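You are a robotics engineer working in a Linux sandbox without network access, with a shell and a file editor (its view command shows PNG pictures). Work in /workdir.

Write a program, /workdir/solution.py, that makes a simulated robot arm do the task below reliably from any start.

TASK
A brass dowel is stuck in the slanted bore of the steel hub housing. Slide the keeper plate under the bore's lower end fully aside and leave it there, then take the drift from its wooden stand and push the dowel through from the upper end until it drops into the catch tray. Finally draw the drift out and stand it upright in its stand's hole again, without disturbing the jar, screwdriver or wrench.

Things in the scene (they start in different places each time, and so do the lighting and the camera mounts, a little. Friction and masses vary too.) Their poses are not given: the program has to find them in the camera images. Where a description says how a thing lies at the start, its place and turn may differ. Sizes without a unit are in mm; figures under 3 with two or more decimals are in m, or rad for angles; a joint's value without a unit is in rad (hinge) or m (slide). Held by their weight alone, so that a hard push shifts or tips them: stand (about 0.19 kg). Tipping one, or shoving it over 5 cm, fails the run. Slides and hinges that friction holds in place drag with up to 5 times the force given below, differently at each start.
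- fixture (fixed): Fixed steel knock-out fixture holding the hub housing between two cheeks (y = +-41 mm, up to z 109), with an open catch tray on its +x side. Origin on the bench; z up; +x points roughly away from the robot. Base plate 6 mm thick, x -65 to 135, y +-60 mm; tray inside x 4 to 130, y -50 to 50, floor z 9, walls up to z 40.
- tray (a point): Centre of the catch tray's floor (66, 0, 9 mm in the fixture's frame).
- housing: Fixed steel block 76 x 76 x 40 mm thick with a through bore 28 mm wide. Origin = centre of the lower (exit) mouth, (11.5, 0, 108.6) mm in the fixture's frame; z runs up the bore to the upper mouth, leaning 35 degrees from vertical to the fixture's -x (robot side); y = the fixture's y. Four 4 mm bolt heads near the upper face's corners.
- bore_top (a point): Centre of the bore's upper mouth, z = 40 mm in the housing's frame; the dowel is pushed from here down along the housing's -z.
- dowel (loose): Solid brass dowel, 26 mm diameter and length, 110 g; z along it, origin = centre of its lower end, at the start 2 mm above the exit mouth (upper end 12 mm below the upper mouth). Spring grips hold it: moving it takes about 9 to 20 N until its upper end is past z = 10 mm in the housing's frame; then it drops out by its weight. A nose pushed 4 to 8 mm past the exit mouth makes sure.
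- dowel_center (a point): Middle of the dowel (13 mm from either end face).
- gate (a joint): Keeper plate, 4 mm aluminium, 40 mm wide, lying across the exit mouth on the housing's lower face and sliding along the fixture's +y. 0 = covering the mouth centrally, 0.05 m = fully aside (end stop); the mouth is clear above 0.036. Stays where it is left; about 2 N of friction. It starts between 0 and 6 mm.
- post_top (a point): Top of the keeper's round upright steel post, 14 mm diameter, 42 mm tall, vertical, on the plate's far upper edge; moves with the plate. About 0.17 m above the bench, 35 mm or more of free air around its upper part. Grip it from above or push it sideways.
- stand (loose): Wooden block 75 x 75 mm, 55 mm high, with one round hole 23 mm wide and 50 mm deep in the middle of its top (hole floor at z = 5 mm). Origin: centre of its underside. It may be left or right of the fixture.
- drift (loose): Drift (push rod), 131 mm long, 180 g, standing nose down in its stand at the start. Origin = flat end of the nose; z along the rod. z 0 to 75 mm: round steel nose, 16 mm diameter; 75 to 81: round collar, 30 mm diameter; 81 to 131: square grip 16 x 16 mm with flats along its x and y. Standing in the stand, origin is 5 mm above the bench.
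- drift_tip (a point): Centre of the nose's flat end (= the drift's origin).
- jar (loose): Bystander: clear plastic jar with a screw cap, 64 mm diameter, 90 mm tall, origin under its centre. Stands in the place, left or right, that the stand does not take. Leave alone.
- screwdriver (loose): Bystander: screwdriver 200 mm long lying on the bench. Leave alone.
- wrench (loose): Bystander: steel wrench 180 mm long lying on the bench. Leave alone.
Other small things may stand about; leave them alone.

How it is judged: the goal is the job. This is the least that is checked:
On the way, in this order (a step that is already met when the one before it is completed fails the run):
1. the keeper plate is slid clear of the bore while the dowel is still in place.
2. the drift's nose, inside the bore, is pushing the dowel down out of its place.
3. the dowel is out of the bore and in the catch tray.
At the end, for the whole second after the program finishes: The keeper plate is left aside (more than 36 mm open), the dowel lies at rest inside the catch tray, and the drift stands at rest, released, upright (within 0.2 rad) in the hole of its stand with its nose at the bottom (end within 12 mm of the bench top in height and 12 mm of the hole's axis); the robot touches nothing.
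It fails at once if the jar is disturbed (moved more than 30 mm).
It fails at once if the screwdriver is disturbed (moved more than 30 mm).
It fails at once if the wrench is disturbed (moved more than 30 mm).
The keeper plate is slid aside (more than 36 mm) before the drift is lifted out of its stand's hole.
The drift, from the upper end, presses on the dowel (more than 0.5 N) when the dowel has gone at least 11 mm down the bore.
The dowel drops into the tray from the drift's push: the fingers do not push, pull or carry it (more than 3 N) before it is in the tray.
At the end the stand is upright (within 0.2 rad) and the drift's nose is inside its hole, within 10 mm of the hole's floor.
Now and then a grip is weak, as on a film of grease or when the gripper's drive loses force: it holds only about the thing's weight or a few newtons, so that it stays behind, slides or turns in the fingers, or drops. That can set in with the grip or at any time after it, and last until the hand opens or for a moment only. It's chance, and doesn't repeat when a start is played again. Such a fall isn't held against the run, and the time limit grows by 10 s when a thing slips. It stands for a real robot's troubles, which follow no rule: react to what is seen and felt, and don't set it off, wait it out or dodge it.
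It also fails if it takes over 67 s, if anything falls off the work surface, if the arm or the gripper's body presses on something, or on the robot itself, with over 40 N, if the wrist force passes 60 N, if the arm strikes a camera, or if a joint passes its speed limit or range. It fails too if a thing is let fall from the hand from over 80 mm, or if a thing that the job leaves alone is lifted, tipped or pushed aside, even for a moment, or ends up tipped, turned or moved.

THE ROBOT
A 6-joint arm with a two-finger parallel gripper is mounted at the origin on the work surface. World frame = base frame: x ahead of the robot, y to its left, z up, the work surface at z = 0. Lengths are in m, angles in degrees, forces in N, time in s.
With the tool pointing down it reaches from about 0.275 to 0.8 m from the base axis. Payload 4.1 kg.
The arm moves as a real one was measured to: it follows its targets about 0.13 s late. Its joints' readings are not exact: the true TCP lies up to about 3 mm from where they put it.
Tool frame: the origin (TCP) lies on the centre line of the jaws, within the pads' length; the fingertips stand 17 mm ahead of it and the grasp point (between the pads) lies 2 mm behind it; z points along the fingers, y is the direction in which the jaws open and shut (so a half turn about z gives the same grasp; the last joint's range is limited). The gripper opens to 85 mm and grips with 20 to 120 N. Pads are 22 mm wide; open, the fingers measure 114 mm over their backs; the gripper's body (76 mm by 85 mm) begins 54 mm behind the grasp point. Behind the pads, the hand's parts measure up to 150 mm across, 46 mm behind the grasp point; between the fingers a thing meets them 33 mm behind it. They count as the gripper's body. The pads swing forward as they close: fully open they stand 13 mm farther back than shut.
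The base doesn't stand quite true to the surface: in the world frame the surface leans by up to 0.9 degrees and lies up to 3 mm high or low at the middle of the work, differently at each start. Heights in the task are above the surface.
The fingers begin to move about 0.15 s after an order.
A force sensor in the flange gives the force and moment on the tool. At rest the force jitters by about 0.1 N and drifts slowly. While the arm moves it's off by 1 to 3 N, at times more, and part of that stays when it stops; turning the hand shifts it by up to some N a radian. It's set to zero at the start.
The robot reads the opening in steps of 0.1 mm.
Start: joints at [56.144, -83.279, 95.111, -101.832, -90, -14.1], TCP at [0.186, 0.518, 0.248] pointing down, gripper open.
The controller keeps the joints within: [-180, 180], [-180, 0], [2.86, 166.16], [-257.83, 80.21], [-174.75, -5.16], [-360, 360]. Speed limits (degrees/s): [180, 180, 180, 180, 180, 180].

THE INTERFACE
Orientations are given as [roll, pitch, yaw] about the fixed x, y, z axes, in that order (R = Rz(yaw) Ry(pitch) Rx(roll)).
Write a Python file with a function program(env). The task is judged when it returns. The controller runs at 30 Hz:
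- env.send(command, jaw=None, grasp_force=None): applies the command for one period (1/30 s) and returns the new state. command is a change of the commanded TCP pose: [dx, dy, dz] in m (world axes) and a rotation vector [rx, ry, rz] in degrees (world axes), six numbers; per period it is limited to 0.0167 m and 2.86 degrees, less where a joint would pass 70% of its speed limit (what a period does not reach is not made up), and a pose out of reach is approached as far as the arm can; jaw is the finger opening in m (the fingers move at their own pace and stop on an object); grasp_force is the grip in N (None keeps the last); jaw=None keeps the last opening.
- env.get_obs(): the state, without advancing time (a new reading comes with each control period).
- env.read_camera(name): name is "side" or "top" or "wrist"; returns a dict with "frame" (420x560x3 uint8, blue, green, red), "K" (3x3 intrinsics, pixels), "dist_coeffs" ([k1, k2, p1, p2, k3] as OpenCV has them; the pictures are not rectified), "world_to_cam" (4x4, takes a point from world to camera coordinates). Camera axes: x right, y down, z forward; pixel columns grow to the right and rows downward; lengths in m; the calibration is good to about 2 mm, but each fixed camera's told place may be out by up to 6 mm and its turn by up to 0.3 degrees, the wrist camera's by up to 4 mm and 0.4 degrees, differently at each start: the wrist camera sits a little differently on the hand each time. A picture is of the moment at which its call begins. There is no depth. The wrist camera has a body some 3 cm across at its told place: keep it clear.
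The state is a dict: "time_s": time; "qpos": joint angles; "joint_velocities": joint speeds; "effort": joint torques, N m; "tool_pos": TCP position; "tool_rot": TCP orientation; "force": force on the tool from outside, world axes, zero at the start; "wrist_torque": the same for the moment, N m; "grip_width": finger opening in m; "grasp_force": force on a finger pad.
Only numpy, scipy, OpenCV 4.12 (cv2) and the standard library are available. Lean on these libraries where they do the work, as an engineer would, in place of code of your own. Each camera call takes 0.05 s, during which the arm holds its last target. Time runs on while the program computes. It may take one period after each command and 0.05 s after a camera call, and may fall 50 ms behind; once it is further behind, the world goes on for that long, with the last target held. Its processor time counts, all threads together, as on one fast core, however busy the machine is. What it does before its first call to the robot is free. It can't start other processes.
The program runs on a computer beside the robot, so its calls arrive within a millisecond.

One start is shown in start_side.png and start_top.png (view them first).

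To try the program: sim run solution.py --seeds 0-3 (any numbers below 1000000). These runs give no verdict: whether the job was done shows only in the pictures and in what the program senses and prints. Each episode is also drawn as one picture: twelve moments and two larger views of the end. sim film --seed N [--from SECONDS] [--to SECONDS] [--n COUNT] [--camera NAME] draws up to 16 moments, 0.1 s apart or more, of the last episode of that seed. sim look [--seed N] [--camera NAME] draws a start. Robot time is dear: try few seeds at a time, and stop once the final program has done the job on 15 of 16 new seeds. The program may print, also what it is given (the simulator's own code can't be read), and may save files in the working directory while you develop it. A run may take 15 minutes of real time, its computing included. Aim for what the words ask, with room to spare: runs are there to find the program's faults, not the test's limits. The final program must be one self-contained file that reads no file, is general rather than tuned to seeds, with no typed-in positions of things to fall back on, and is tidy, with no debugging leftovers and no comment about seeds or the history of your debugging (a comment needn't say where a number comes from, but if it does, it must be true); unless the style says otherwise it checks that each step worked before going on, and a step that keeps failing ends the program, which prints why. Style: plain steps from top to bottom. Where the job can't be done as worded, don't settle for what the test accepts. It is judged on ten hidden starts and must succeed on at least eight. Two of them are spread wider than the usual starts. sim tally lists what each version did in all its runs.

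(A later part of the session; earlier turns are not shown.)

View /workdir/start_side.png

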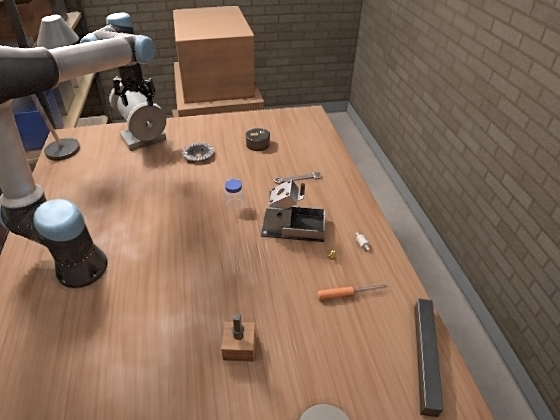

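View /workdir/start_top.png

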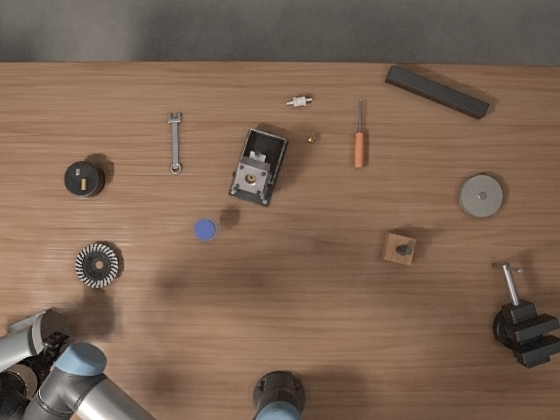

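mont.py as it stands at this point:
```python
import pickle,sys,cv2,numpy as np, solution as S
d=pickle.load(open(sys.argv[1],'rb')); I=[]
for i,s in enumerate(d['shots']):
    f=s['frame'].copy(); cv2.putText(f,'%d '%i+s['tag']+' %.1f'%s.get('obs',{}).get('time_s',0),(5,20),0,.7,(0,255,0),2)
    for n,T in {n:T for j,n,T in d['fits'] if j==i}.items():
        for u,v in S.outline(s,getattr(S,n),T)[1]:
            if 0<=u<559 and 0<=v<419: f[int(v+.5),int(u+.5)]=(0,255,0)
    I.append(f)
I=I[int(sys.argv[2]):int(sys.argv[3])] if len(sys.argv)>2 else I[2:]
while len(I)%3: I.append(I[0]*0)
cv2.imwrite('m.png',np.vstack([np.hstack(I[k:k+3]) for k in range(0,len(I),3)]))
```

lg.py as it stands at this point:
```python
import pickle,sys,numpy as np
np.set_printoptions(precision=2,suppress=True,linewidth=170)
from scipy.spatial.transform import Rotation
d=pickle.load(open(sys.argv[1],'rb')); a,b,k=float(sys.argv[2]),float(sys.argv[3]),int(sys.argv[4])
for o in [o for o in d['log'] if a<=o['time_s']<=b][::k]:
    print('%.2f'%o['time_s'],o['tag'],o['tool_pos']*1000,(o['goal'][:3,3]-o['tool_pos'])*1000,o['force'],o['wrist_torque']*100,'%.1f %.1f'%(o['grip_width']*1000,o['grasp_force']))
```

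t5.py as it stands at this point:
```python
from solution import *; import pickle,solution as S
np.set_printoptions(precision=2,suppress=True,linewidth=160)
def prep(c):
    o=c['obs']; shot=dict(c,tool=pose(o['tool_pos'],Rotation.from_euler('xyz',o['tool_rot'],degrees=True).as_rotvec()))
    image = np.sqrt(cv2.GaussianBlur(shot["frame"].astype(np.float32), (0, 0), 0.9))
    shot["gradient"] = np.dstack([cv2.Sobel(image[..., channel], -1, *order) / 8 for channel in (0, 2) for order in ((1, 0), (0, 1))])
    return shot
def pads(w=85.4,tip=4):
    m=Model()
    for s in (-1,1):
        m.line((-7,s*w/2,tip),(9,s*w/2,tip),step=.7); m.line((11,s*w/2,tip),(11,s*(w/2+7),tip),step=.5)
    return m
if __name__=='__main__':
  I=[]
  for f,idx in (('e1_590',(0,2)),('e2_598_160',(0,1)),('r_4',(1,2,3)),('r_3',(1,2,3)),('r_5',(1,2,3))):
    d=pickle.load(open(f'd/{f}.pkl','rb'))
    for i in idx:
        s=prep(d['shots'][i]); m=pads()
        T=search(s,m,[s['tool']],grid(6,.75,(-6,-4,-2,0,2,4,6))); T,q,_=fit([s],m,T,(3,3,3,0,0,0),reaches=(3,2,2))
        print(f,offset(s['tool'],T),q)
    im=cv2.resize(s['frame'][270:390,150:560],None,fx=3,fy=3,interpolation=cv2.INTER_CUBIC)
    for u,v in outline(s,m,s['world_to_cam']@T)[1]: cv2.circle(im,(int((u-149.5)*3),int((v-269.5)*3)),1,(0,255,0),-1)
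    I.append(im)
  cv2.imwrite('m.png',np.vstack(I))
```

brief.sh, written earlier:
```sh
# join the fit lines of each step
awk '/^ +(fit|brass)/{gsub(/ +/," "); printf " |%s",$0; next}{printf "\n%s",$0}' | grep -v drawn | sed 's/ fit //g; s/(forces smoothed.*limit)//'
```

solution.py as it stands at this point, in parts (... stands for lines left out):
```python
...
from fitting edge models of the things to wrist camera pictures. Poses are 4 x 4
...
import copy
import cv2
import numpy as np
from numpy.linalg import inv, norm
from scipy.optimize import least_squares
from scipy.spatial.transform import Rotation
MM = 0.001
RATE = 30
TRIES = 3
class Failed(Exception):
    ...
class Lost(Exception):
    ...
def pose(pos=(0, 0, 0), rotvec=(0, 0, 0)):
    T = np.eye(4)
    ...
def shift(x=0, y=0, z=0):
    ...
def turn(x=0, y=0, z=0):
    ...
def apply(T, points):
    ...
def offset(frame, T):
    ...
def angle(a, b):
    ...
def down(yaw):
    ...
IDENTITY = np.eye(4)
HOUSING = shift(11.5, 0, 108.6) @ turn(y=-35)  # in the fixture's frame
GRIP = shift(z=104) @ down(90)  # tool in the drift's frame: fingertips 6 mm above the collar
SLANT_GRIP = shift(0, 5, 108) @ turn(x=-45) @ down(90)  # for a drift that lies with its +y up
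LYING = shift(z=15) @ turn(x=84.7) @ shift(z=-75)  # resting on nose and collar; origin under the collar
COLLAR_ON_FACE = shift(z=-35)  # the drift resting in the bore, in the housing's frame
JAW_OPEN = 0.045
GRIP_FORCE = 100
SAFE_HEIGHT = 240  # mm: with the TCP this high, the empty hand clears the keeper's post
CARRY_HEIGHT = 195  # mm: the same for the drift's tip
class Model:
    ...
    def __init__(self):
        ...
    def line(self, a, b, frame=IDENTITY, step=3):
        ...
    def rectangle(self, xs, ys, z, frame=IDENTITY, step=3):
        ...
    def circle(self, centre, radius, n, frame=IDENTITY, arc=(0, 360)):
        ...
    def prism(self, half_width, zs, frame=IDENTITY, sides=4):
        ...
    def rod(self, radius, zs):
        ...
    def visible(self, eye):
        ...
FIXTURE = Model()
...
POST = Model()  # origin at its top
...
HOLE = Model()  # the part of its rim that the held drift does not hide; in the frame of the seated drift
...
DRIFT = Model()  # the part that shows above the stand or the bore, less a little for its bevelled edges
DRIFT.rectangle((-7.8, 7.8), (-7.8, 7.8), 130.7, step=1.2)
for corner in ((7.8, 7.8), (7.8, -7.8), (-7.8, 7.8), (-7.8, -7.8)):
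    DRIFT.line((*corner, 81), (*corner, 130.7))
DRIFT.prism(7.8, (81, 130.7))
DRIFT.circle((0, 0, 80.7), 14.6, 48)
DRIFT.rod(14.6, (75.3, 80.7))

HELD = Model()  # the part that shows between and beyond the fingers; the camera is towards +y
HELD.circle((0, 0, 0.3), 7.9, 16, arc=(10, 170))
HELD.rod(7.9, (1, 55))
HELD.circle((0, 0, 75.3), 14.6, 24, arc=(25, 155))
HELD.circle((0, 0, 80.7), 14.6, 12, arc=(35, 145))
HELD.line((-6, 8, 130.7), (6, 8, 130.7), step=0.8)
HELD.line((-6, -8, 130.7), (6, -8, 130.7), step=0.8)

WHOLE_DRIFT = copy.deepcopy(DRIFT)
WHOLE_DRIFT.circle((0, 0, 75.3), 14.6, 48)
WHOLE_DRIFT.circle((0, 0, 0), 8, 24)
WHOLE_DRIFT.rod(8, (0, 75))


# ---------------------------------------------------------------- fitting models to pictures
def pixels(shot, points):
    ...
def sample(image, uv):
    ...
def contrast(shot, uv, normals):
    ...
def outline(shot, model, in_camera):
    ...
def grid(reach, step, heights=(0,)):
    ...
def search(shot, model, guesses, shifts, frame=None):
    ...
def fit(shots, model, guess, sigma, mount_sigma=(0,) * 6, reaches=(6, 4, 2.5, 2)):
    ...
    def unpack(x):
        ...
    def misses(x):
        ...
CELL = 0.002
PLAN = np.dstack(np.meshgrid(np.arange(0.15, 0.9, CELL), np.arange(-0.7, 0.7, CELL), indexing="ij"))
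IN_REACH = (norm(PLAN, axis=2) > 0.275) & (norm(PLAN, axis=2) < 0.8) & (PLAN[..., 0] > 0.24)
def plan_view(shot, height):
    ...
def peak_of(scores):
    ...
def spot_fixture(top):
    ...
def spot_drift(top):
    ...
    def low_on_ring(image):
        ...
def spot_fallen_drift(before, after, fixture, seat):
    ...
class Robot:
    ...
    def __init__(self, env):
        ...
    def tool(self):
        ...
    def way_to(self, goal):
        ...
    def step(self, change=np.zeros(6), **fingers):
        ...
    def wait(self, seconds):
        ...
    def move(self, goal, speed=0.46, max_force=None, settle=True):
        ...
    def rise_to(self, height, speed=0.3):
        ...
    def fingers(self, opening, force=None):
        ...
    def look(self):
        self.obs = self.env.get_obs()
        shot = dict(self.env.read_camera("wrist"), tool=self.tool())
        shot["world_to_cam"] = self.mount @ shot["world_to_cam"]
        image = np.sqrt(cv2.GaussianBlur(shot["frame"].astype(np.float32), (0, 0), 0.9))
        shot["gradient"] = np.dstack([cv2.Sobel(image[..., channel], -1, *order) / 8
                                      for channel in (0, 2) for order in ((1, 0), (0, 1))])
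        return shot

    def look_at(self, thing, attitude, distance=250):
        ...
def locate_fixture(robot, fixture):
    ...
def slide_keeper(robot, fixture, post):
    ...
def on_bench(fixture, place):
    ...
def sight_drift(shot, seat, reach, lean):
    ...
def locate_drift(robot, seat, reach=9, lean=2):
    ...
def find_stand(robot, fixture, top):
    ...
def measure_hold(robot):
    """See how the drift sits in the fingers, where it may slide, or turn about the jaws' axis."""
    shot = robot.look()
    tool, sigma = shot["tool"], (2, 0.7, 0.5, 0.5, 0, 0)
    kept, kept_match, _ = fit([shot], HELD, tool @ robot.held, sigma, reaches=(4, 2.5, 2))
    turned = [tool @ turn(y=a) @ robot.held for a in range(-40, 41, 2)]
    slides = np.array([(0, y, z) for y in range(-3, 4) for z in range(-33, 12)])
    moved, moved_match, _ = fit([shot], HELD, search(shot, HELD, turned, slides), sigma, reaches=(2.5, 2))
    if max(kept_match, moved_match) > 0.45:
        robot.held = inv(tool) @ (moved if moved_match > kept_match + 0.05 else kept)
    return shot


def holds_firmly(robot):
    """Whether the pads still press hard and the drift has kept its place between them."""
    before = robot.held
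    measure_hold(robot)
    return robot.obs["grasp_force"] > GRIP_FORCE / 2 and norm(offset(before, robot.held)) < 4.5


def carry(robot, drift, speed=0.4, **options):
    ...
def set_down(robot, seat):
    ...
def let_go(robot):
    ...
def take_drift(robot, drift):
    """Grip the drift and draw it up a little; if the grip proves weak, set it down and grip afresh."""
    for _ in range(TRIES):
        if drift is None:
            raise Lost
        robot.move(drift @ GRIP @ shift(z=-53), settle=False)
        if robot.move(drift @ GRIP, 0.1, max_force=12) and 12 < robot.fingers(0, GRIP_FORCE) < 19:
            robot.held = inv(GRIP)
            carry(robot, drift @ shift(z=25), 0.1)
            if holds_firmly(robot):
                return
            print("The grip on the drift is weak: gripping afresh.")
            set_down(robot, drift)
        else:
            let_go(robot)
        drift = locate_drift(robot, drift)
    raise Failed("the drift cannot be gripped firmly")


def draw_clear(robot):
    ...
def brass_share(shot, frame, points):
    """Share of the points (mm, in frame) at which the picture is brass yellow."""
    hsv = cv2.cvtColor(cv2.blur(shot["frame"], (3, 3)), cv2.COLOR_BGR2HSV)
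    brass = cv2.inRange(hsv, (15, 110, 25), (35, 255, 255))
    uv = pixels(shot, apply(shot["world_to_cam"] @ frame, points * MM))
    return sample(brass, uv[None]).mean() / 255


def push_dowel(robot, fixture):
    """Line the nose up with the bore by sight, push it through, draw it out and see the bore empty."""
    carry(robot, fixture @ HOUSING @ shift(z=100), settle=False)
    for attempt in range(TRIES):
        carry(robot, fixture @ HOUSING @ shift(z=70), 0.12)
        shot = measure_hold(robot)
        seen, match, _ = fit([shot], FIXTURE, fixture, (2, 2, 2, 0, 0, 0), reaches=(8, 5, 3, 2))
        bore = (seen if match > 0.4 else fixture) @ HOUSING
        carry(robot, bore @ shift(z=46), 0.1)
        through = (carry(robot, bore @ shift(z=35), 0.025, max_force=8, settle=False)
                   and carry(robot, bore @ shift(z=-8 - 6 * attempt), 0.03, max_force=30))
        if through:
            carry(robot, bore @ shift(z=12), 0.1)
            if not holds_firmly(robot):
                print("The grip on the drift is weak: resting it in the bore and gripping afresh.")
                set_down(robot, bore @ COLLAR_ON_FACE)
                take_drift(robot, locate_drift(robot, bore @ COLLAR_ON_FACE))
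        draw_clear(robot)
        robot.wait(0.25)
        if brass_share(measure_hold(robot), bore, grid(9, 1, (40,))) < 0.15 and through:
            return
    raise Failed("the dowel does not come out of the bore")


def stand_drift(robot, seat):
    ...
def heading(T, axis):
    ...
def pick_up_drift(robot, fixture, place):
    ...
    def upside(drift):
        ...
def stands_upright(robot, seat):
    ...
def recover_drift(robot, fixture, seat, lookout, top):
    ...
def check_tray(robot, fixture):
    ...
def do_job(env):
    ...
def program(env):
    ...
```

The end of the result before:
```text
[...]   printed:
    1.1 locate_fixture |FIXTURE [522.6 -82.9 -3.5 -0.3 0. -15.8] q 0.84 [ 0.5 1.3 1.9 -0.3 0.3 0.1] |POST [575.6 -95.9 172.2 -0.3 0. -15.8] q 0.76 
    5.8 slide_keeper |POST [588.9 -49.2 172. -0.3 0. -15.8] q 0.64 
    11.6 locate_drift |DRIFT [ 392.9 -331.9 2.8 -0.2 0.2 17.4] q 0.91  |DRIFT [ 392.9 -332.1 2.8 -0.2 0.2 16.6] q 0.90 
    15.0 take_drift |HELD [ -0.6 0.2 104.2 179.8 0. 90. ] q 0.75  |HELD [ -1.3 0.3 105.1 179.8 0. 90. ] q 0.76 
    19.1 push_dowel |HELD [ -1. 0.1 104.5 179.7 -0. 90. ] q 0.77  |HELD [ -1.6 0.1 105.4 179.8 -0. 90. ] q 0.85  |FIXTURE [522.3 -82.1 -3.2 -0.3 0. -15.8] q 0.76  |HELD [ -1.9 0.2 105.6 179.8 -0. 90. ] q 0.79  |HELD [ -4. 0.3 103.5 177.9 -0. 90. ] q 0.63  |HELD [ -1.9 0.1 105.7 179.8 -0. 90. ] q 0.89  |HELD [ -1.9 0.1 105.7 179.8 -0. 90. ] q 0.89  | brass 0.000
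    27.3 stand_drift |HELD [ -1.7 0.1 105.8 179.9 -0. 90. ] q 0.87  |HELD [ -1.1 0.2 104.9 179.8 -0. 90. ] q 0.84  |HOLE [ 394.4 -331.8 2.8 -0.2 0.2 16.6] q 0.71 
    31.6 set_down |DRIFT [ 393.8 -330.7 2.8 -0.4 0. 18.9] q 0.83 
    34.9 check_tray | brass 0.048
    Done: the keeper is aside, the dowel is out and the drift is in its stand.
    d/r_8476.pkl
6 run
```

```bash
cd /workdir; python3 - <<'E'
s=open('solution.py').read()
a=s.index("    if max(kept_match, moved_match)"); b=s.index("    return shot\n",a)
s=s[:a]+'''    drift, match = (moved, moved_match) if moved_match > kept_match + 0.1 else (kept, kept_match)
    if match > 0.5 and norm(offset(tool @ robot.held, drift)) > 1.5:
        robot.held = inv(tool) @ drift
'''+s[b:]
open('solution.py','w').write(s)
E
cat > inj.py <<'E'
exec(open('dev.py').read())
_dev=program
def make(plan):
  def program(env):
    def setup(r,G):
        cnt={}; st={'left':0}
        def hook(k):
            cnt[r.tag]=cnt.get(r.tag,0)+1
            for tag,n,dur in plan.get('open',[]):
                if r.tag==tag and cnt[tag]==n: st['left']=dur; print('INJECT',tag); return dict(k,jaw=0.019)
            if st['left']:
                st['left']-=1
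                if not st['left']: return dict(k,jaw=0.0)
            return k
        r.hook=hook
        hf=G['holds_firmly']; c=[0]
        def h(robot):
            c[0]+=1; v=hf(robot); return v and c[0] not in plan.get('weak',[])
        G['holds_firmly']=h
    _dev(env,setup)
  return program
E
echo "exec(open('inj.py').read()); program=make(dict(weak=[1,3]))" > ia.py
echo "exec(open('inj.py').read()); program=make(dict(open=[('take_drift',58,12),('push_dowel',196,25)]))" > ib.py
echo "exec(open('inj.py').read()); program=make(dict(open=[('stand_drift',25,12)]))" > ic.py
(sim run ia.py --seeds 12; sim run ib.py --seeds 13; sim run ic.py --seeds 14) | sh brief.sh
```

```text

seed 12: ran (54.35 s, 1.88 s of it while the program computed)
  peaks : {'wrist_N': 30.1, 'joint_speed': 0.52}
  printed:
    1.1 locate_fixture |FIXTURE [461. 118.4 0.8 -0.4 -0.2 -10.7] q 0.86 [-0.3 -1.7 -0.9 -0.1 -0.1 -0. ] |POST [514.3 110.8 176.2 -0.4 -0.2 -10.7] q 0.78 
    5.3 slide_keeper |POST [523.1 158.1 175.8 -0.4 -0.2 -10.7] q 0.72 
    11.1 locate_drift |DRIFT [ 607.7 -334.1 9.3 -0.4 -0. 20.4] q 0.87  |DRIFT [ 607.8 -334.2 9.3 -0.4 -0. 19.7] q 0.88 
    14.6 take_drift |HELD [ 0.1 -0.5 104.1 179.8 -0. 90. ] q 0.30  |HELD [ -1. 0.2 130. 180. -0. 90. ] q 0.53 
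    The grip on the drift is weak: gripping afresh.
    17.7 set_down
    20.0 locate_drift |DRIFT [ 607.1 -334.1 9.3 -0.4 -0. 17.9] q 0.84  |DRIFT [ 606.7 -333.7 9.5 -0.2 0. 19.6] q 0.81  |HELD [ -0.5 0.5 104.1 180. 0. 90. ] q 0.72  |HELD [ -1.2 0.5 105. 180. -0. 90. ] q 0.78 
    25.6 push_dowel |HELD [ -0.8 0.3 104.1 179.9 0. 90. ] q 0.72  |HELD [ -1.1 0.3 104.2 179.8 -0. 90. ] q 0.71  |FIXTURE [460.1 118.2 -1.7 -0.4 -0.2 -10.7] q 0.68  |HELD [ -0.4 0.3 104.2 -179.8 0. 90. ] q 0.70  |HELD [ -2.2 0.3 101.2 178.1 0. 90. ] q 0.77 
    The grip on the drift is weak: resting it in the bore and gripping afresh.
    33.1 set_down
    36.0 locate_drift |DRIFT [486.6 113.7 75.3 1.3 -35.2 -13.5] q 0.68  |DRIFT [486.9 117.3 75.4 2.6 -35.2 -12.6] q 0.75 
    37.5 take_drift |HELD [ -0.2 -0.4 104. -179.7 0. 90. ] q 0.39  |HELD [ -2.9 0.2 106.2 -180. -0. 90. ] q 0.59  |HELD [ -2.9 0.5 106.4 -180. 0. 90. ] q 0.72  |HELD [ -5. 0.5 104.9 178.3 -0. 90. ] q 0.75  | brass 0.002
    41.9 stand_drift |HELD [ -3.4 0.5 106.2 179.6 0. 90. ] q 0.74  |HELD [ -3.6 0.4 102.4 178.1 0. 90. ] q 0.83  |HOLE [ 609.1 -334.3 9.3 -0.4 -0. 19.7] q 0.88 
    46.8 set_down |DRIFT [ 609. -335.7 9.3 -0.8 -0.9 22.6] q 0.95 
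    50.0 check_tray | brass 0.038
    Done: the keeper is aside, the dowel is out and the drift is in its stand.
    WEAK 61 [16.9 12.8] [19.1 10.4]
    d/r_5186.pkl
1 run
seed 13: ran (59.5 s, 1.98 s of it while the program computed)
  peaks : {'wrist_N': 16.11, 'joint_speed': 0.45}
  printed:
    1.1 locate_fixture |FIXTURE [610.4 -63.2 0.6 0.1 0.6 -8. ] q 0.83 [ 1.9 -0.4 -0.4 0. 0.1 0. ] |POST [666.6 -70.2 175.5 0.1 0.6 -8. ] q 0.73 
    5.8 slide_keeper |POST [673.3 -22.1 175.5 0.1 0.6 -8. ] q 0.84 
    11.7 locate_drift |DRIFT [ 459.3 -341. 6.3 0.3 0.6 13.7] q 0.86  |DRIFT [ 459.2 -341.1 6.3 0.3 0.6 13.6] q 0.85 
    14.9 take_drift
    INJECT take_drift |HELD [ -0.5 -0.1 104.3 179.6 0. 90. ] q 0.60  |HELD [ -1.9 0.2 107.8 -179.9 -0. 90. ] q 0.83 
    The grip on the drift is weak: gripping afresh.
    18.1 set_down
    20.9 locate_drift |DRIFT [ 458. -339.1 6.4 0.3 0.6 11.9] q 0.89  |DRIFT [ 458.1 -339.4 6.5 0.2 0.5 14.5] q 0.84  |HELD [ -0.6 0.1 104.2 179.8 -0. 90. ] q 0.70  |HELD [ -1.3 0.2 105.1 179.8 0. 90. ] q 0.83 
    26.5 push_dowel |HELD [ -1.2 -0.1 105.3 179.9 0. 90. ] q 0.89  |HELD [ -1.1 -0. 105.2 179.9 0. 90. ] q 0.93  |FIXTURE [610. -62.9 -1.2 0.1 0.6 -8. ] q 0.68 
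    INJECT push_dowel |HELD [ -1.4 -0.1 105.2 179.7 0. 90. ] q 0.81  |HELD [ -2. -0. 106. 179.8 0. 90. ] q 0.77  |HELD [ -1.4 0.3 105. -180. 0. 90. ] q 0.32  |HELD [-50.7 0.2 79.2 145.8 0. 90. ] q 0.29  | brass 0.000
    34.7 stand_drift
    The drift has left the fingers: looking for it.
    34.7 recover_drift
    34.7 locate_drift |DRIFT [636.8 -64.8 76.1 -5.4 -34. 1.7] q 0.68  |DRIFT [636.3 -61.6 75.6 -5.9 -33.6 5.7] q 0.78 
    36.2 take_drift |HELD [ 0.1 -0.2 104. 180. 0. 90. ] q 0.33  |HELD [ -5.4 0.1 129.9 178. 0. 90. ] q 0.48 
    The grip on the drift is weak: gripping afresh.
    39.3 set_down
    42.1 locate_drift |DRIFT [636.3 -61.8 75.6 -4.9 -33.7 4. ] q 0.79  |DRIFT [635.9 -61.8 75.4 -5.8 -33.3 5.7] q 0.82  |HELD [ 0.2 -0.8 104. 179.9 0. 90. ] q 0.48  |HELD [ -5.5 -0. 105.8 178.1 -0. 90. ] q 0.60 
    The grip on the drift is weak: gripping afresh.
    46.6 set_down
    49.4 locate_drift |DRIFT [635.8 -61.5 75.4 -2.7 -33.7 0.1] q 0.77  |DRIFT [636.1 -61.8 75.7 -3.9 -33.7 2. ] q 0.79  |HELD [ 0.1 -0.6 104. 179.9 0. 90. ] q 0.51  |HELD [ -5.5 -0.1 105.8 178.1 -0. 90. ] q 0.63 
    The grip on the drift is weak: gripping afresh.
    53.9 set_down
    56.7 locate_drift |DRIFT [636. -61.6 75.6 -0.9 -33.9 -3.4] q 0.76  |DRIFT [636.2 -61.8 75.9 -2.1 -34. -1.4] q 0.77 
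    Stopped: the drift cannot be gripped firmly
    WEAK 137 [17.8 29.9] [41.2  6.3]
    d/r_4468.pkl
1 run
seed 14: ran (60.18 s, 3.98 s of it while the program computed)
  peaks : {'wrist_N': 17.78, 'joint_speed': 0.67}
  printed:
    1.1 locate_fixture |FIXTURE [514.6 62.8 -0.5 -0.3 0.2 12.7] q 0.83 [ 1.2 0.6 0.4 -0.2 -0.2 -0.1] |POST [567.9 76.1 174.8 -0.3 0.2 12.7] q 0.78 
    5.4 slide_keeper |POST [557. 124.2 174.4 -0.3 0.2 12.7] q 0.68 
    11.3 locate_drift |DRIFT [ 387.3 -339.5 7. -0.2 0.3 39.3] q 0.88  |DRIFT [ 387.4 -339.6 6.9 -0.2 0.3 38.8] q 0.83 
    14.7 take_drift |HELD [ -0.6 0.4 104.3 179.7 0. 90. ] q 0.61  |HELD [ -1.4 0.6 106.1 179.9 -0. 90. ] q 0.78 
    18.8 push_dowel |HELD [ -1.5 0.5 106.2 179.9 0. 90. ] q 0.87  |HELD [ -1.5 0.5 106.2 179.9 0. 90. ] q 0.89  |FIXTURE [513.9 63. -1.6 -0.3 0.2 12.7] q 0.64  |HELD [ -1.6 0.3 106.2 179.8 0. 90. ] q 0.75  |HELD [ -2.3 0.4 107.1 179.8 0. 90. ] q 0.75  |HELD [ -1.5 0.5 106.2 179.9 0. 90. ] q 0.84  |HELD [ -0.5 0.5 109.3 -178.2 -0. 90. ] q 0.85  | brass 0.000
    27.2 stand_drift
    INJECT stand_drift
    The drift has left the fingers: looking for it.
    28.7 recover_drift
    28.7 locate_drift |DRIFT [ 379.2 -332.3 6.8 -0.3 0.2 8.2] q 0.42 
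    32.4 pick_up_drift |WHOLE_DRIFT [ 432. -211.6 9. 85.2 -10.6 81. ] q 0.86  |WHOLE_DRIFT [ 432.1 -212.2 8.1 84.7 -13.7 81.9] q 0.74  |HELD [ 72.7 -0.5 80. -135.1 0. 90. ] q 0.73  |HELD [ 72.7 -0.4 80. -135.1 0. 90. ] q 0.72 
    45.9 stand_drift |HELD [ 72.8 -0.6 79.5 -135.3 0. 90. ] q 0.83  |HELD [ 67.9 -0.1 83.9 -139. 0. 90. ] q 0.69  |HOLE [ 386.8 -338.1 6.9 -0.1 0.3 48.8] q 0.81 
    50.0 set_down
    53.4 locate_drift |DRIFT [ 384.8 -338.5 6.9 -0. 0.3 67.8] q 0.89  |DRIFT [ 384.6 -337.9 6.8 0.2 0.1 67.4] q 0.84 
    55.6 check_tray | brass 0.041
    Done: the keeper is aside, the dowel is out and the drift is in its stand.
    d/r_6190.pkl
1 run
```

```bash
cd /workdir; python3 mont.py d/r_4468.pkl 11 23; python3 lg.py d/r_4468.pkl 16.3 20 4 | cut -d'[' -f1,2,4,5;  python3 lg.py d/r_4468.pkl 32 41.5 6| cut -d'[' -f1,2,4,5; python3 lg.py d/r_5186.pkl 16.3 19.3 3| cut -d'[' -f1,2,4,5
```

View /workdir/m.png

```text
16.31 take_drift [ 460.3  -341.41  110.68] [ 0.4  -0.71 -0.41] [-2.23 -2.13  1.26] 45.0 0.0
16.44 take_drift [ 460.33 -341.45  110.35] [ 0.91 -1.13  0.83] [-3.76 -2.44  1.8 ] 45.0 0.0
16.57 take_drift [ 460.34 -341.45  110.33] [ 1.   -0.99  0.85] [-2.89 -1.83  1.6 ] 45.0 0.0
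16.71 take_drift [ 460.34 -341.45  110.33] [ 0.93 -0.8   0.48] [-3.84 -2.39  2.59] 34.2 0.0
16.84 take_drift [ 460.38 -341.48  110.37] [ 0.5  -2.45  8.19] [-24.04   5.58   1.62] 14.9 79.8
16.98 take_drift [ 460.41 -341.53  110.5 ] [ 1.2  -1.52 -0.51] [-3.77 -2.56  1.62] 16.1 8.9
17.11 take_drift [ 460.34 -341.45  110.33] [ 0.7  -1.1   0.52] [-2.12 -2.05  2.49] 18.9 0.0
17.24 take_drift [ 460.34 -341.46  110.33] [ 0.91 -1.47  1.03] [-2.3  -2.26  2.46] 18.9 0.0
17.38 take_drift [ 460.29 -341.38  111.24] [ 1.02 -0.64 -0.47] [-2.76 -2.36  0.93] 17.6 0.0
17.51 take_drift [ 460.31 -341.32  118.68] [ 0.6  -1.58 -2.29] [-1.23 -1.86  1.18] 14.8 98.0
17.64 take_drift [ 460.56 -341.52  129.67] [ 0.65 -0.94 -1.44] [ 0.29 -1.69  2.27] 14.8 98.4
17.77 take_drift [ 460.63 -341.55  134.52] [ 1.18 -1.6  -1.67] [-0.04 -2.31  2.44] 15.7 29.9
17.91 take_drift [ 460.56 -341.49  135.1 ] [ 0.07 -0.74 -1.8 ] [-0.99 -1.41  1.08] 15.7 29.7
18.24 set_down [ 460.55 -341.46  135.12] [ 0.58 -1.31 -1.3 ] [-1.65 -1.36  0.53] 15.7 29.7
18.38 set_down [ 460.45 -341.17  132.72] [ 0.88 -0.76 -1.66] [-1.21 -2.08  0.98] 15.7 29.7
18.51 set_down [ 460.03 -340.2   126.1 ] [ 1.21 -1.86 -1.82] [-2.76 -2.82  2.36] 15.7 29.7
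18.64 set_down [ 459.73 -339.54  121.8 ] [ 1.83 -0.63 -0.66] [-2.08 -1.67  3.36] 15.7 29.7
18.77 set_down [ 459.73 -339.47  121.  ] [ 0.75 -1.28 -1.51] [-1.43 -2.17  2.66] 15.7 29.7
18.91 set_down [ 459.73 -339.48  120.28] [ 1.1  -1.13 -1.16] [-2.63 -1.9   2.87] 15.7 29.7
19.04 set_down [ 459.71 -339.47  118.81] [ 1.22 -1.76 -1.29] [-2.79 -1.47  3.53] 15.7 29.7
19.18 set_down [ 459.68 -339.47  116.96] [ 0.8  -0.79 -1.19] [-1.63 -1.55  2.21] 15.7 29.7
19.31 set_down [ 459.66 -339.46  115.06] [ 1.36 -1.05 -0.45] [-3.18 -2.41  3.74] 15.7 29.7
19.44 set_down [ 459.63 -339.45  113.2 ] [ 0.94 -0.95 -0.5 ] [-4.14 -2.7   2.67] 15.7 29.7
19.57 set_down [ 459.61 -339.44  111.76] [ 0.7  -0.39 -0.77] [-3.87 -2.78  2.31] 15.7 29.7
19.71 set_down [ 459.67 -339.54  111.53] [ 0.98 -0.61  1.63] [-7.07  3.37  2.74] 15.7 29.6
19.84 set_down [ 459.63 -339.47  111.55] [ 0.92 -0.83  0.43] [-10.11  -3.86   2.08] 15.7 29.4
19.98 set_down [ 459.62 -339.46  111.55] [ 0.88 -0.87  0.73] [-9.63 -3.77  2.56] 15.7 29.4
32.01 push_dowel [564.61 -55.99 192.22] [-1.37 -0.35 -3.18] [ 19.64 120.41  -1.47] 14.8 97.8
32.21 push_dowel [567.08 -56.33 188.56] [-1.26 -0.2  -2.98] [ 19.52 119.98  -3.03] 14.8 97.8
32.41 push_dowel [567.99 -56.45 187.18] [-0.7   0.52 -2.87] [ 18.29 119.97  -2.21] 14.8 97.8
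32.61 push_dowel [568.09 -56.46 187.09] [-0.49  0.43 -2.98] [ 19.67 121.12  -2.11] 14.8 97.8
32.81 push_dowel [567.52 -56.43 187.74] [ 0.24  0.13 -4.09] [ 20.82 119.48  -0.58] 14.8 97.8
33.01 push_dowel [560.94 -55.49 197.62] [-0.52  0.29 -3.02] [ 21.5  120.81  -0.85] 14.8 97.8
33.21 push_dowel [557.2  -54.96 203.38] [-0.2   0.48 -3.91] [ 22.59 119.67  -0.17] 14.8 97.8
33.62 push_dowel [557.01 -54.96 203.85] [-0.39  0.06 -2.73] [19.42 90.02 -2.21] 18.9 0.0
33.83 push_dowel [549.6  -53.99 214.18] [-0.95 -0.19 -3.49] [20.14 91.59 -1.8 ] 18.9 0.0
34.02 push_dowel [526.42 -50.88 249.44] [-1.16 -0.17 -1.72] [16.86 91.89 -2.33] 18.9 0.0
34.23 push_dowel [507.33 -48.18 278.2 ] [-0.51  0.   -1.35] [18.36 90.27 -0.28] 18.9 0.0
34.42 push_dowel [504.46 -47.72 281.61] [-1.33  0.26 -1.7 ] [18.01 91.94 -3.42] 18.9 0.0
34.84 locate_drift [504.22 -47.72 281.56] [-0.87 -0.04 -1.9 ] [18.14 85.89 -2.12] 0.0 0.0
35.04 locate_drift [492.58 -47.68 269.53] [ 0.79  0.45 -0.26] [16.27 86.55 -1.28] 25.8 0.0
35.24 locate_drift [476.31 -47.39 252.62] [-2.02  0.75 -1.67] [ 16.82 101.14  -3.01] 45.0 0.0
35.44 locate_drift [474.62 -47.4  250.94] [-0.46  0.07 -1.16] [16.27 91.73 -0.45] 45.0 0.0
35.69 locate_drift [480.58 -47.75 248.94] [-4.95 -0.72 -1.13] [ 19.89 105.09  -5.96] 45.0 0.0
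35.89 locate_drift [519.   -50.1  234.19] [ 0.83 -0.03 -0.7 ] [15.47 78.19  0.  ] 45.0 0.0
36.09 locate_drift [533.16 -50.59 228.  ] [-0.14 -0.48 -2.08] [18.1  89.56 -1.02] 45.0 0.0
36.34 take_drift [534.02 -50.63 227.89] [-0.87  0.52 -1.95] [19.04 91.03  0.08] 45.0 0.0
36.54 take_drift [539.95 -52.01 219.39] [-0.25 -0.75 -1.51] [15.87 90.65 -1.45] 45.0 0.0
36.74 take_drift [547.81 -54.04 206.88] [-2.18 -0.06 -1.75] [11.46 91.68 -5.65] 45.0 0.0
36.94 take_drift [550.67 -54.37 203.13] [-0.66  0.84 -1.62] [12.94 91.33 -1.13] 45.0 0.0
37.14 take_drift [559.29 -55.12 190.35] [-1.1  -0.8  -1.94] [13.24 91.   -4.81] 45.0 0.0
37.34 take_drift [569.88 -56.   174.48] [-0.39 -0.46 -1.35] [11.77 90.57 -2.55] 45.0 0.0
37.54 take_drift [577.1  -56.59 163.38] [-0.81  0.5  -1.95] [11.09 90.23 -3.34] 45.0 0.0
37.74 take_drift [578.28 -56.68 161.82] [-1.53 -0.32 -2.09] [12.87 90.55 -3.54] 45.0 0.0
37.94 take_drift [578.34 -56.68 161.79] [-1.64 -0.23 -1.77] [14.06 90.66 -5.1 ] 45.0 0.0
38.14 take_drift [578.34 -56.68 161.79] [-1.82  0.03 -1.66] [13.27 91.21 -5.33] 19.2 0.0
38.34 take_drift [578.52 -56.71 162.16] [-0.88 -0.07  0.32] [14.34 30.97 -0.39] 14.8 97.8
38.54 take_drift [577.27 -56.59 163.78] [ 2.22 -0.11  0.01] [14.02  3.91  7.41] 16.0 6.5
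38.74 take_drift [568.99 -55.9  176.1 ] [0.21 0.34 0.27] [14.37 57.97  0.9 ] 16.0 4.3
38.94 take_drift [564.77 -55.54 182.34] [ 0.43 -0.53 -1.5 ] [15.12 66.09  1.41] 15.8 6.2
39.35 set_down [564.5  -55.51 182.64] [ 0.85 -0.8  -1.63] [13.94 54.35  0.29] 15.8 6.3
39.55 set_down [567.35 -55.76 178.63] [-1.42 -0.81 -0.61] [12.39 78.58 -1.11] 15.8 7.4
39.75 set_down [573.54 -56.28 169.33] [-0.33  0.66 -0.04] [13.51 24.57  1.24] 16.0 6.5
39.95 set_down [574.67 -56.37 167.77] [ 0.1   0.08 -0.2 ] [14.35 37.99  2.5 ] 16.0 6.4
40.15 set_down [575.66 -56.45 166.32] [0.46 0.48 0.36] [11.95 40.7   2.93] 16.0 6.4
40.35 set_down [577.26 -56.59 163.95] [ 0.37 -0.27  0.78] [12.5  37.16  2.01] 16.0 6.3
40.55 set_down [578.91 -56.72 161.51] [ 0.57 -0.69  0.67] [13.36 34.17  3.24] 16.0 6.3
40.75 set_down [579.99 -56.81 159.92] [ 1.05 -0.01 -0.25] [13.93 30.27  4.75] 16.0 6.4
40.95 set_down [580.18 -56.82 159.63] [1.09 0.02 0.29] [16.37 32.65  5.28] 16.0 6.3
41.15 set_down [580.2  -56.81 159.64] [0.65 0.38 0.15] [17.99 31.1   5.5 ] 16.0 6.3
41.35 set_down [580.02 -56.83 159.31] [-0.8  -0.42 -1.5 ] [12.63 91.57 -1.73] 36.7 0.0
16.30 take_drift [ 607.44 -333.48  113.31] [-0.52 -0.41  1.22] [2.47 1.36 2.52] 45.0 0.0
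16.40 take_drift [ 607.44 -333.48  113.31] [-0.99 -0.49  0.99] [3.39 0.63 1.86] 39.1 0.0
16.50 take_drift [ 607.44 -333.48  113.31] [-0.63 -0.42  1.08] [2.37 1.   1.09] 24.3 0.0
16.60 take_drift [ 607.56 -333.54  113.53] [-0.02 -0.73  2.52] [  5.39 -15.28   2.03] 14.8 98.2
16.70 take_drift [ 607.56 -333.53  113.52] [-0.16 -0.37  1.92] [  3.15 -14.78   1.35] 14.8 98.1
16.80 take_drift [ 607.56 -333.52  113.53] [ 0.1  -0.22 -0.11] [  2.04 -11.06   0.92] 15.1 72.6
16.90 take_drift [ 607.33 -333.37  114.09] [-0.34 -0.32 -0.79] [ 4.31 -4.55  1.89] 15.8 11.1
17.00 take_drift [ 607.3  -333.31  119.06] [-0.57 -0.6  -2.82] [  4.26 -10.44   1.4 ] 15.8 10.4
17.10 take_drift [ 607.35 -333.34  127.41] [-0.36 -0.14 -1.85] [ 1.09 -1.32  1.76] 15.8 8.2
17.20 take_drift [ 607.44 -333.39  134.74] [-0.87  0.27 -0.68] [-1.45  5.65  0.62] 15.8 6.3
17.30 take_drift [ 607.4  -333.36  137.6 ] [-1.03 -0.67 -1.86] [ 3.97 -2.96  4.65] 15.7 10.2
17.40 take_drift [ 607.35 -333.29  138.1 ] [-1.39 -0.33 -1.59] [ 1.41 -4.4   1.06] 15.7 10.2
17.69 set_down [ 607.33 -333.28  138.21] [-0.77 -0.71 -1.21] [ 3.65 -6.28  2.81] 15.7 10.2
17.79 set_down [ 607.31 -333.24  138.31] [-1.27 -0.37 -1.55] [ 3.25 -7.63  2.29] 15.7 10.2
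17.89 set_down [ 607.21 -333.09  139.55] [-0.73 -1.03 -1.27] [ 5.29 -8.19  1.9 ] 15.7 10.2
17.99 set_down [ 607.07 -332.82  142.33] [ 0.19 -0.71 -0.05] [ 4.05 -3.83  2.11] 15.7 10.2
18.09 set_down [ 606.96 -332.58  144.97] [-1.02 -0.1  -1.46] [ 0.33 -7.98 -0.23] 15.7 10.2
18.19 set_down [ 606.9  -332.48  146.02] [-0.61 -0.58 -1.59] [ 3.24 -7.28  1.88] 15.7 10.2
18.29 set_down [ 606.89 -332.45  146.13] [-0.83 -0.13 -0.98] [ 0.24 -7.63 -0.17] 15.7 10.3
18.39 set_down [ 606.94 -332.51  145.91] [-0.56 -0.65  1.02] [ 1.23 -1.75  2.34] 15.7 10.5
18.49 set_down [ 606.94 -332.52  145.02] [-1.17 -0.24  1.09] [ 0.83 -4.31  0.89] 15.7 10.9
18.59 set_down [ 606.95 -332.53  143.7 ] [-0.64 -0.61  1.67] [ 4.76 -1.34  3.42] 15.7 11.4
18.69 set_down [ 606.95 -332.53  142.23] [ 0.3  -0.91  2.32] [4.79 5.66 3.28] 15.7 12.0
18.79 set_down [ 606.91 -332.48  141.54] [ 0.62 -0.39 -0.66] [ 4.7  -3.27  1.09] 15.7 12.0
18.89 set_down [ 606.92 -332.5   141.96] [-0.02 -0.46 -0.37] [3.55 1.78 1.6 ] 15.7 11.9
18.99 set_down [ 606.93 -332.49  142.09] [ 0.17 -0.25 -0.29] [2.82 1.17 0.68] 15.7 10.5
19.09 set_down [ 606.92 -332.5   142.11] [-0.05 -0.37  0.92] [3.77 3.85 1.35] 17.0 0.0
19.19 set_down [ 606.95 -332.54  142.21] [0.19 0.15 0.93] [ 1.04  4.11 -0.64] 31.5 0.0
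19.29 set_down [ 606.96 -332.53  142.23] [0.19 0.14 0.8 ] [ 0.52  3.46 -0.47] 44.5 0.0
```

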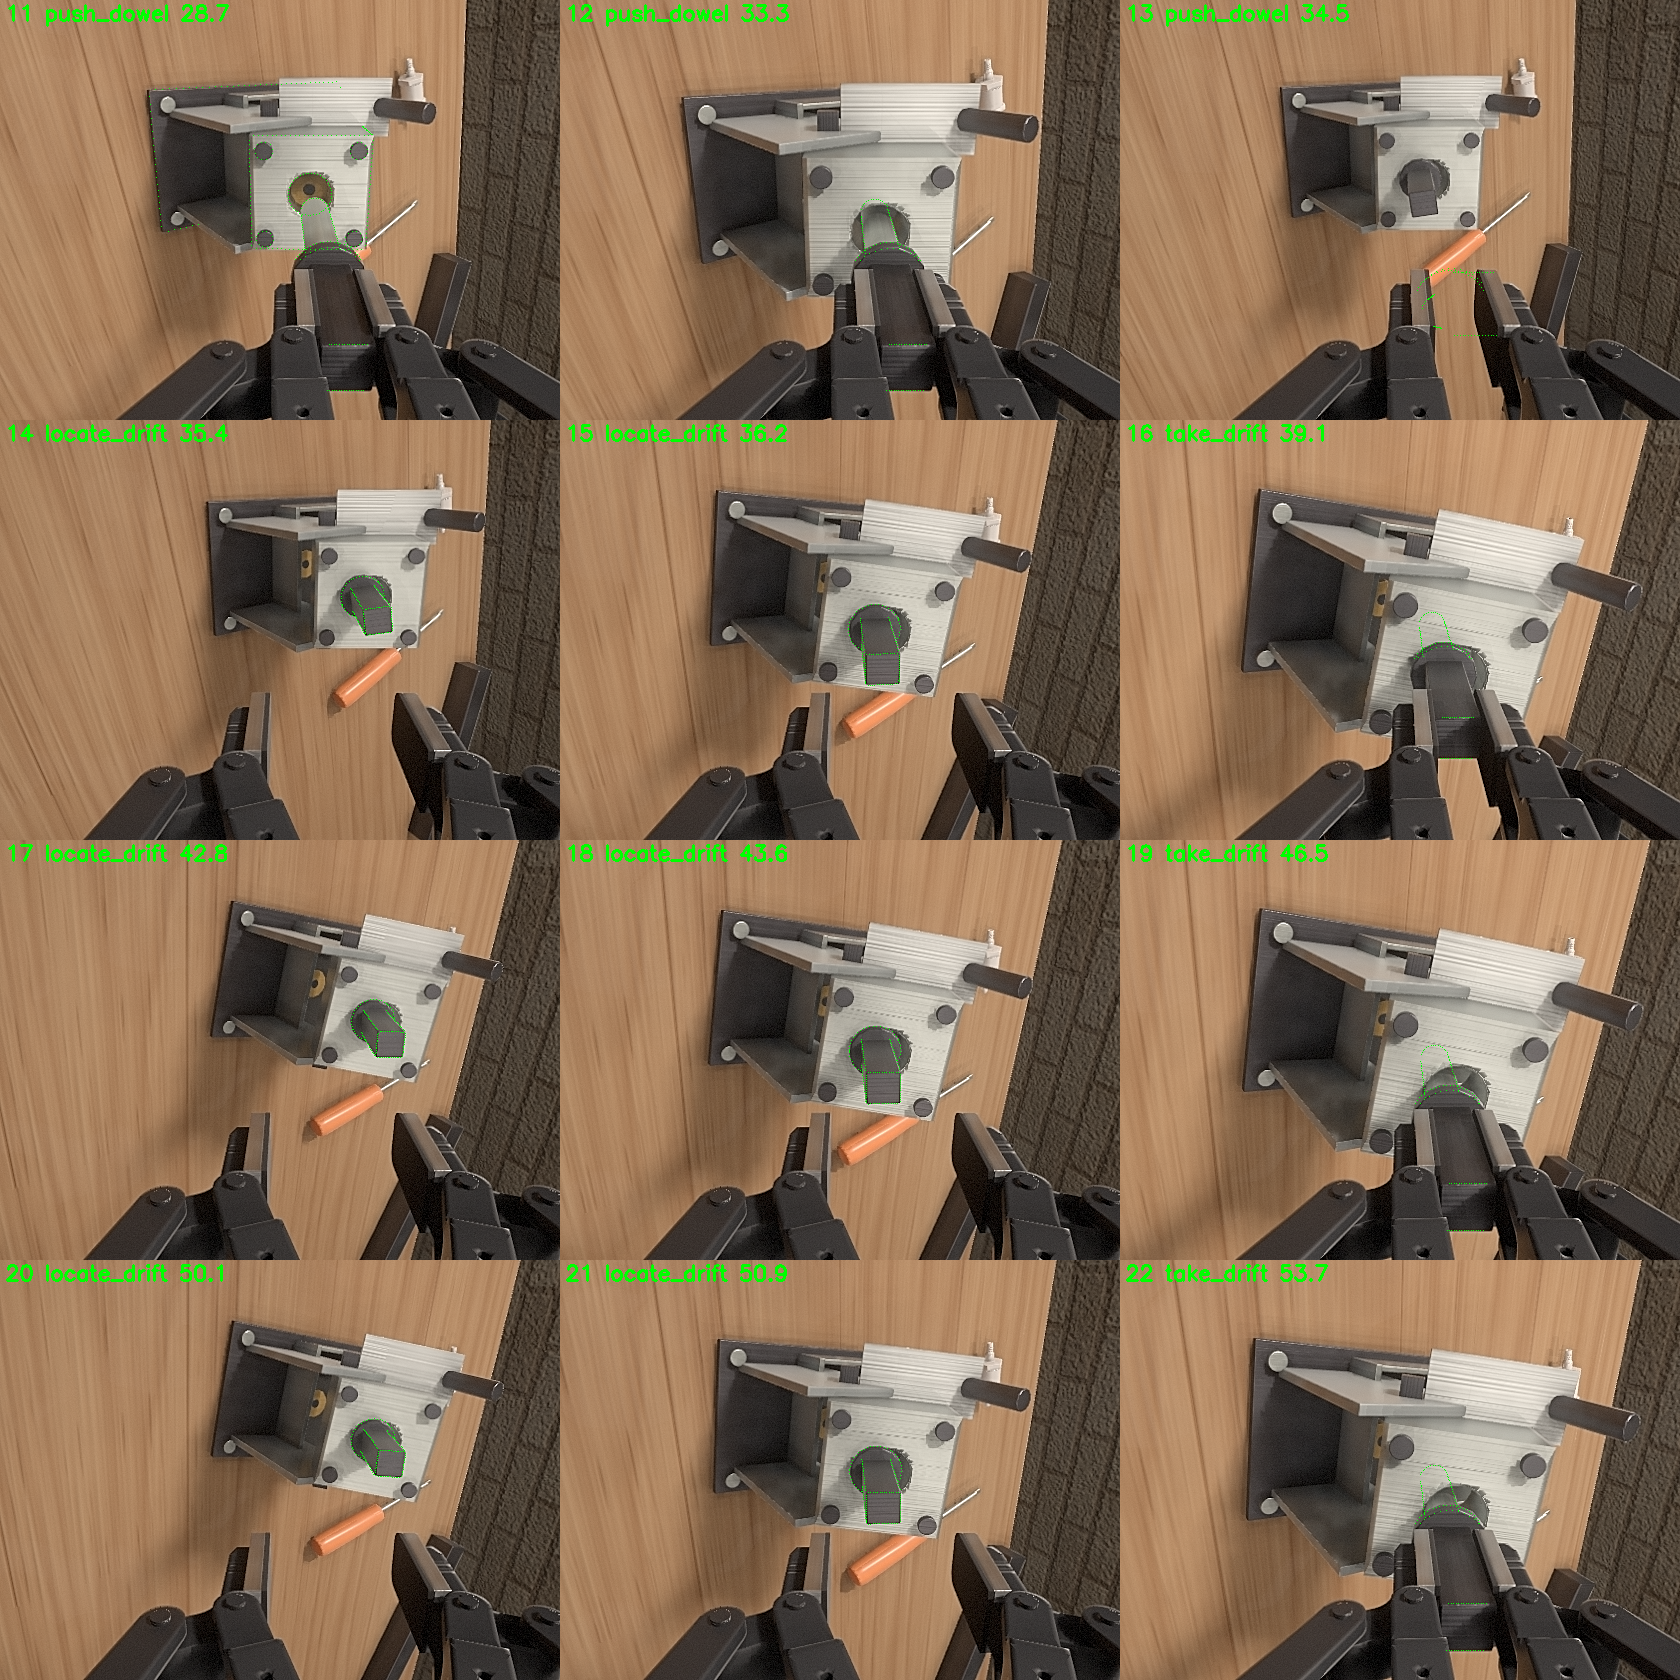

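```bash
cd /workdir; python3 - <<'E'
s=open('solution.py').read()
def rep(a,b):
    global s
    assert a in s,a
    s=s.replace(a,b)
def between(a,b,new):
    global s
    i=s.index(a); j=s.index(b,i); s=s[:i]+new+s[j:]
between("HELD = Model()","WHOLE_DRIFT = ",'''HELD_TOP = Model()  # collar and top end as they show between the fingers; the camera is towards +y
HELD_TOP.circle((0, 0, 75.3), 14.6, 24, arc=(25, 155))
HELD_TOP.circle((0, 0, 80.7), 14.6, 12, arc=(35, 145))
HELD_TOP.line((-6, 8, 130.7), (6, 8, 130.7), step=0.8)
HELD_TOP.line((-6, -8, 130.7), (6, -8, 130.7), step=0.8)

HELD = copy.deepcopy(HELD_TOP)  # the same with the nose
HELD.circle((0, 0, 0.3), 7.9, 16, arc=(10, 170))
HELD.rod(7.9, (1, 55))

''')
between("def holds_firmly","def carry",'''def measure_slide(robot):
    """With the nose hidden in a hole: how far (mm) the drift has slid towards the palm, or away if negative."""
    shot = robot.look()
    before = shot["tool"] @ robot.held
    slide = offset(before, search(shot, HELD_TOP, [before], grid(0, 1, np.arange(-33, 33, 0.25))))[2]
    if abs(slide) > 2:
        robot.held = robot.held @ shift(z=slide)
    return slide


def holds_firmly(robot):
    """Whether the drift has kept its place between the pads and they still press hard."""
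    return abs(measure_slide(robot)) < 4 and robot.obs["grasp_force"] > GRIP_FORCE / 2


''')
rep('''            robot.held = inv(GRIP)
''','''            shot = robot.look()
            robot.held = inv(shot["tool"]) @ search(shot, HELD_TOP, [shot["tool"] @ inv(GRIP)], grid(4, 0.25))
''')
rep("            carry(robot, drift @ shift(z=25), 0.1)","            robot.move(drift @ shift(z=25) @ GRIP, 0.1)")
between("def push_dowel","        if through:",'''def push_through(robot, bore):
    """Push until the nose is past the exit mouth, further if the drift slides back in the fingers."""
    carry(robot, bore @ shift(z=46), 0.1)
    if carry(robot, bore @ shift(z=35), 0.025, max_force=8, settle=False):
        for _ in range(TRIES):
            if not carry(robot, bore @ shift(z=-8), 0.03, max_force=30):
                break
            if measure_slide(robot) < 4:
                return True
    return False


def push_dowel(robot, fixture):
    """Line the nose up with the bore by sight, push it through, draw it out and see the bore empty."""
    carry(robot, fixture @ HOUSING @ shift(z=100), settle=False)
    for _ in range(TRIES):
        carry(robot, fixture @ HOUSING @ shift(z=70), 0.12)
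        shot = measure_hold(robot)
        seen, match, _ = fit([shot], FIXTURE, fixture, (2, 2, 2, 0, 0, 0), reaches=(8, 5, 3, 2))
        bore = (seen if match > 0.4 else fixture) @ HOUSING
        through = push_through(robot, bore)
''')
open('solution.py','w').write(s)
E
cat > t9.py <<'E'
from t5 import *
import glob
class R: pass
for f in ('r_4468','r_5186','r_6631','r_5293','r_1348','r_5956','r_8582','r_8476','r_6190'):
    d=pickle.load(open(f'd/{f}.pkl','rb')); seen=set(); out=[]
    for j,n,T in d['fits']:
        if n!='HELD' or j in seen or d['shots'][j]['tag'] not in('take_drift','push_dowel','locate_drift'): continue
        seen.add(j); s=prep(d['shots'][j]); h=inv(s['tool'])@inv(s['world_to_cam'])@T
        r=R(); r.look=lambda:s; r.held=h
        y=offset(s['tool']@h,search(s,HELD_TOP,[s['tool']@h],grid(4,.25)))
        out.append('%d: %.1f y%.1f'%(j,measure_slide(r),y[1]))
    print(f,*out,sep=' | ')
d=pickle.load(open('d/r_5186.pkl','rb'))
print([(round(o['time_s'],1),o['tag'],o['force'].round()) for o in d['log'] if norm(o['force'])>17])
E
python3 t9.py
```

```text
r_4468 | 7: 0.0 y0.0 | 10: 0.3 y-0.2 | 11: -0.2 y0.3 | 12: 0.2 y-0.3 | 13: 15.7 y-3.7 | 16: -23.5 y2.3 | 19: -0.3 y0.0 | 22: 0.0 y-0.0
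r_5186 | 7: -23.5 y1.3 | 10: -0.2 y0.0 | 11: 0.5 y-0.3 | 12: 0.2 y-0.3 | 15: 0.2 y-0.7 | 16: -0.0 y0.0
r_6631 | 7: -0.3 y0.0 | 8: -0.3 y-0.2 | 9: -0.0 y-0.2 | 10: -0.3 y-0.2
r_5293 | 7: -0.0 y-0.0 | 8: 0.0 y0.0 | 9: -0.2 y-0.2 | 10: -0.2 y-0.3
r_1348 | 7: -0.3 y0.3 | 8: -0.2 y0.2 | 9: 0.0 y0.0 | 10: -0.2 y0.3
r_5956 | 7: 0.3 y-0.0 | 8: -0.3 y0.0 | 9: -0.3 y0.0 | 10: -0.0 y0.0
r_8582 | 7: 0.0 y-0.0 | 8: -0.3 y0.3 | 9: 0.5 y0.2 | 10: 0.0 y0.3
r_8476 | 7: 0.3 y-0.2 | 8: -0.0 y-0.0 | 9: 0.2 y-0.2 | 10: -0.5 y-0.3
r_6190 | 7: 0.0 y-0.0 | 8: 0.0 y0.0 | 9: 0.0 y-0.0 | 10: -0.2 y0.2
[(9.3, 'slide_keeper', array([ -5., -16.,   7.])), (9.4, 'slide_keeper', array([ -6., -17.,   7.])), (9.4, 'slide_keeper', array([ -7., -18.,   7.])), (9.4, 'slide_keeper', array([ -7., -19.,   7.])), (9.5, 'slide_keeper', array([ -5., -18.,   2.])), (34.8, 'set_down', array([-16.,   1.,  14.])), (34.8, 'set_down', array([-27.,   3.,  25.])), (34.8, 'set_down', array([-23.,   2.,  21.])), (34.9, 'set_down', array([-12.,   1.,  13.]))]
```

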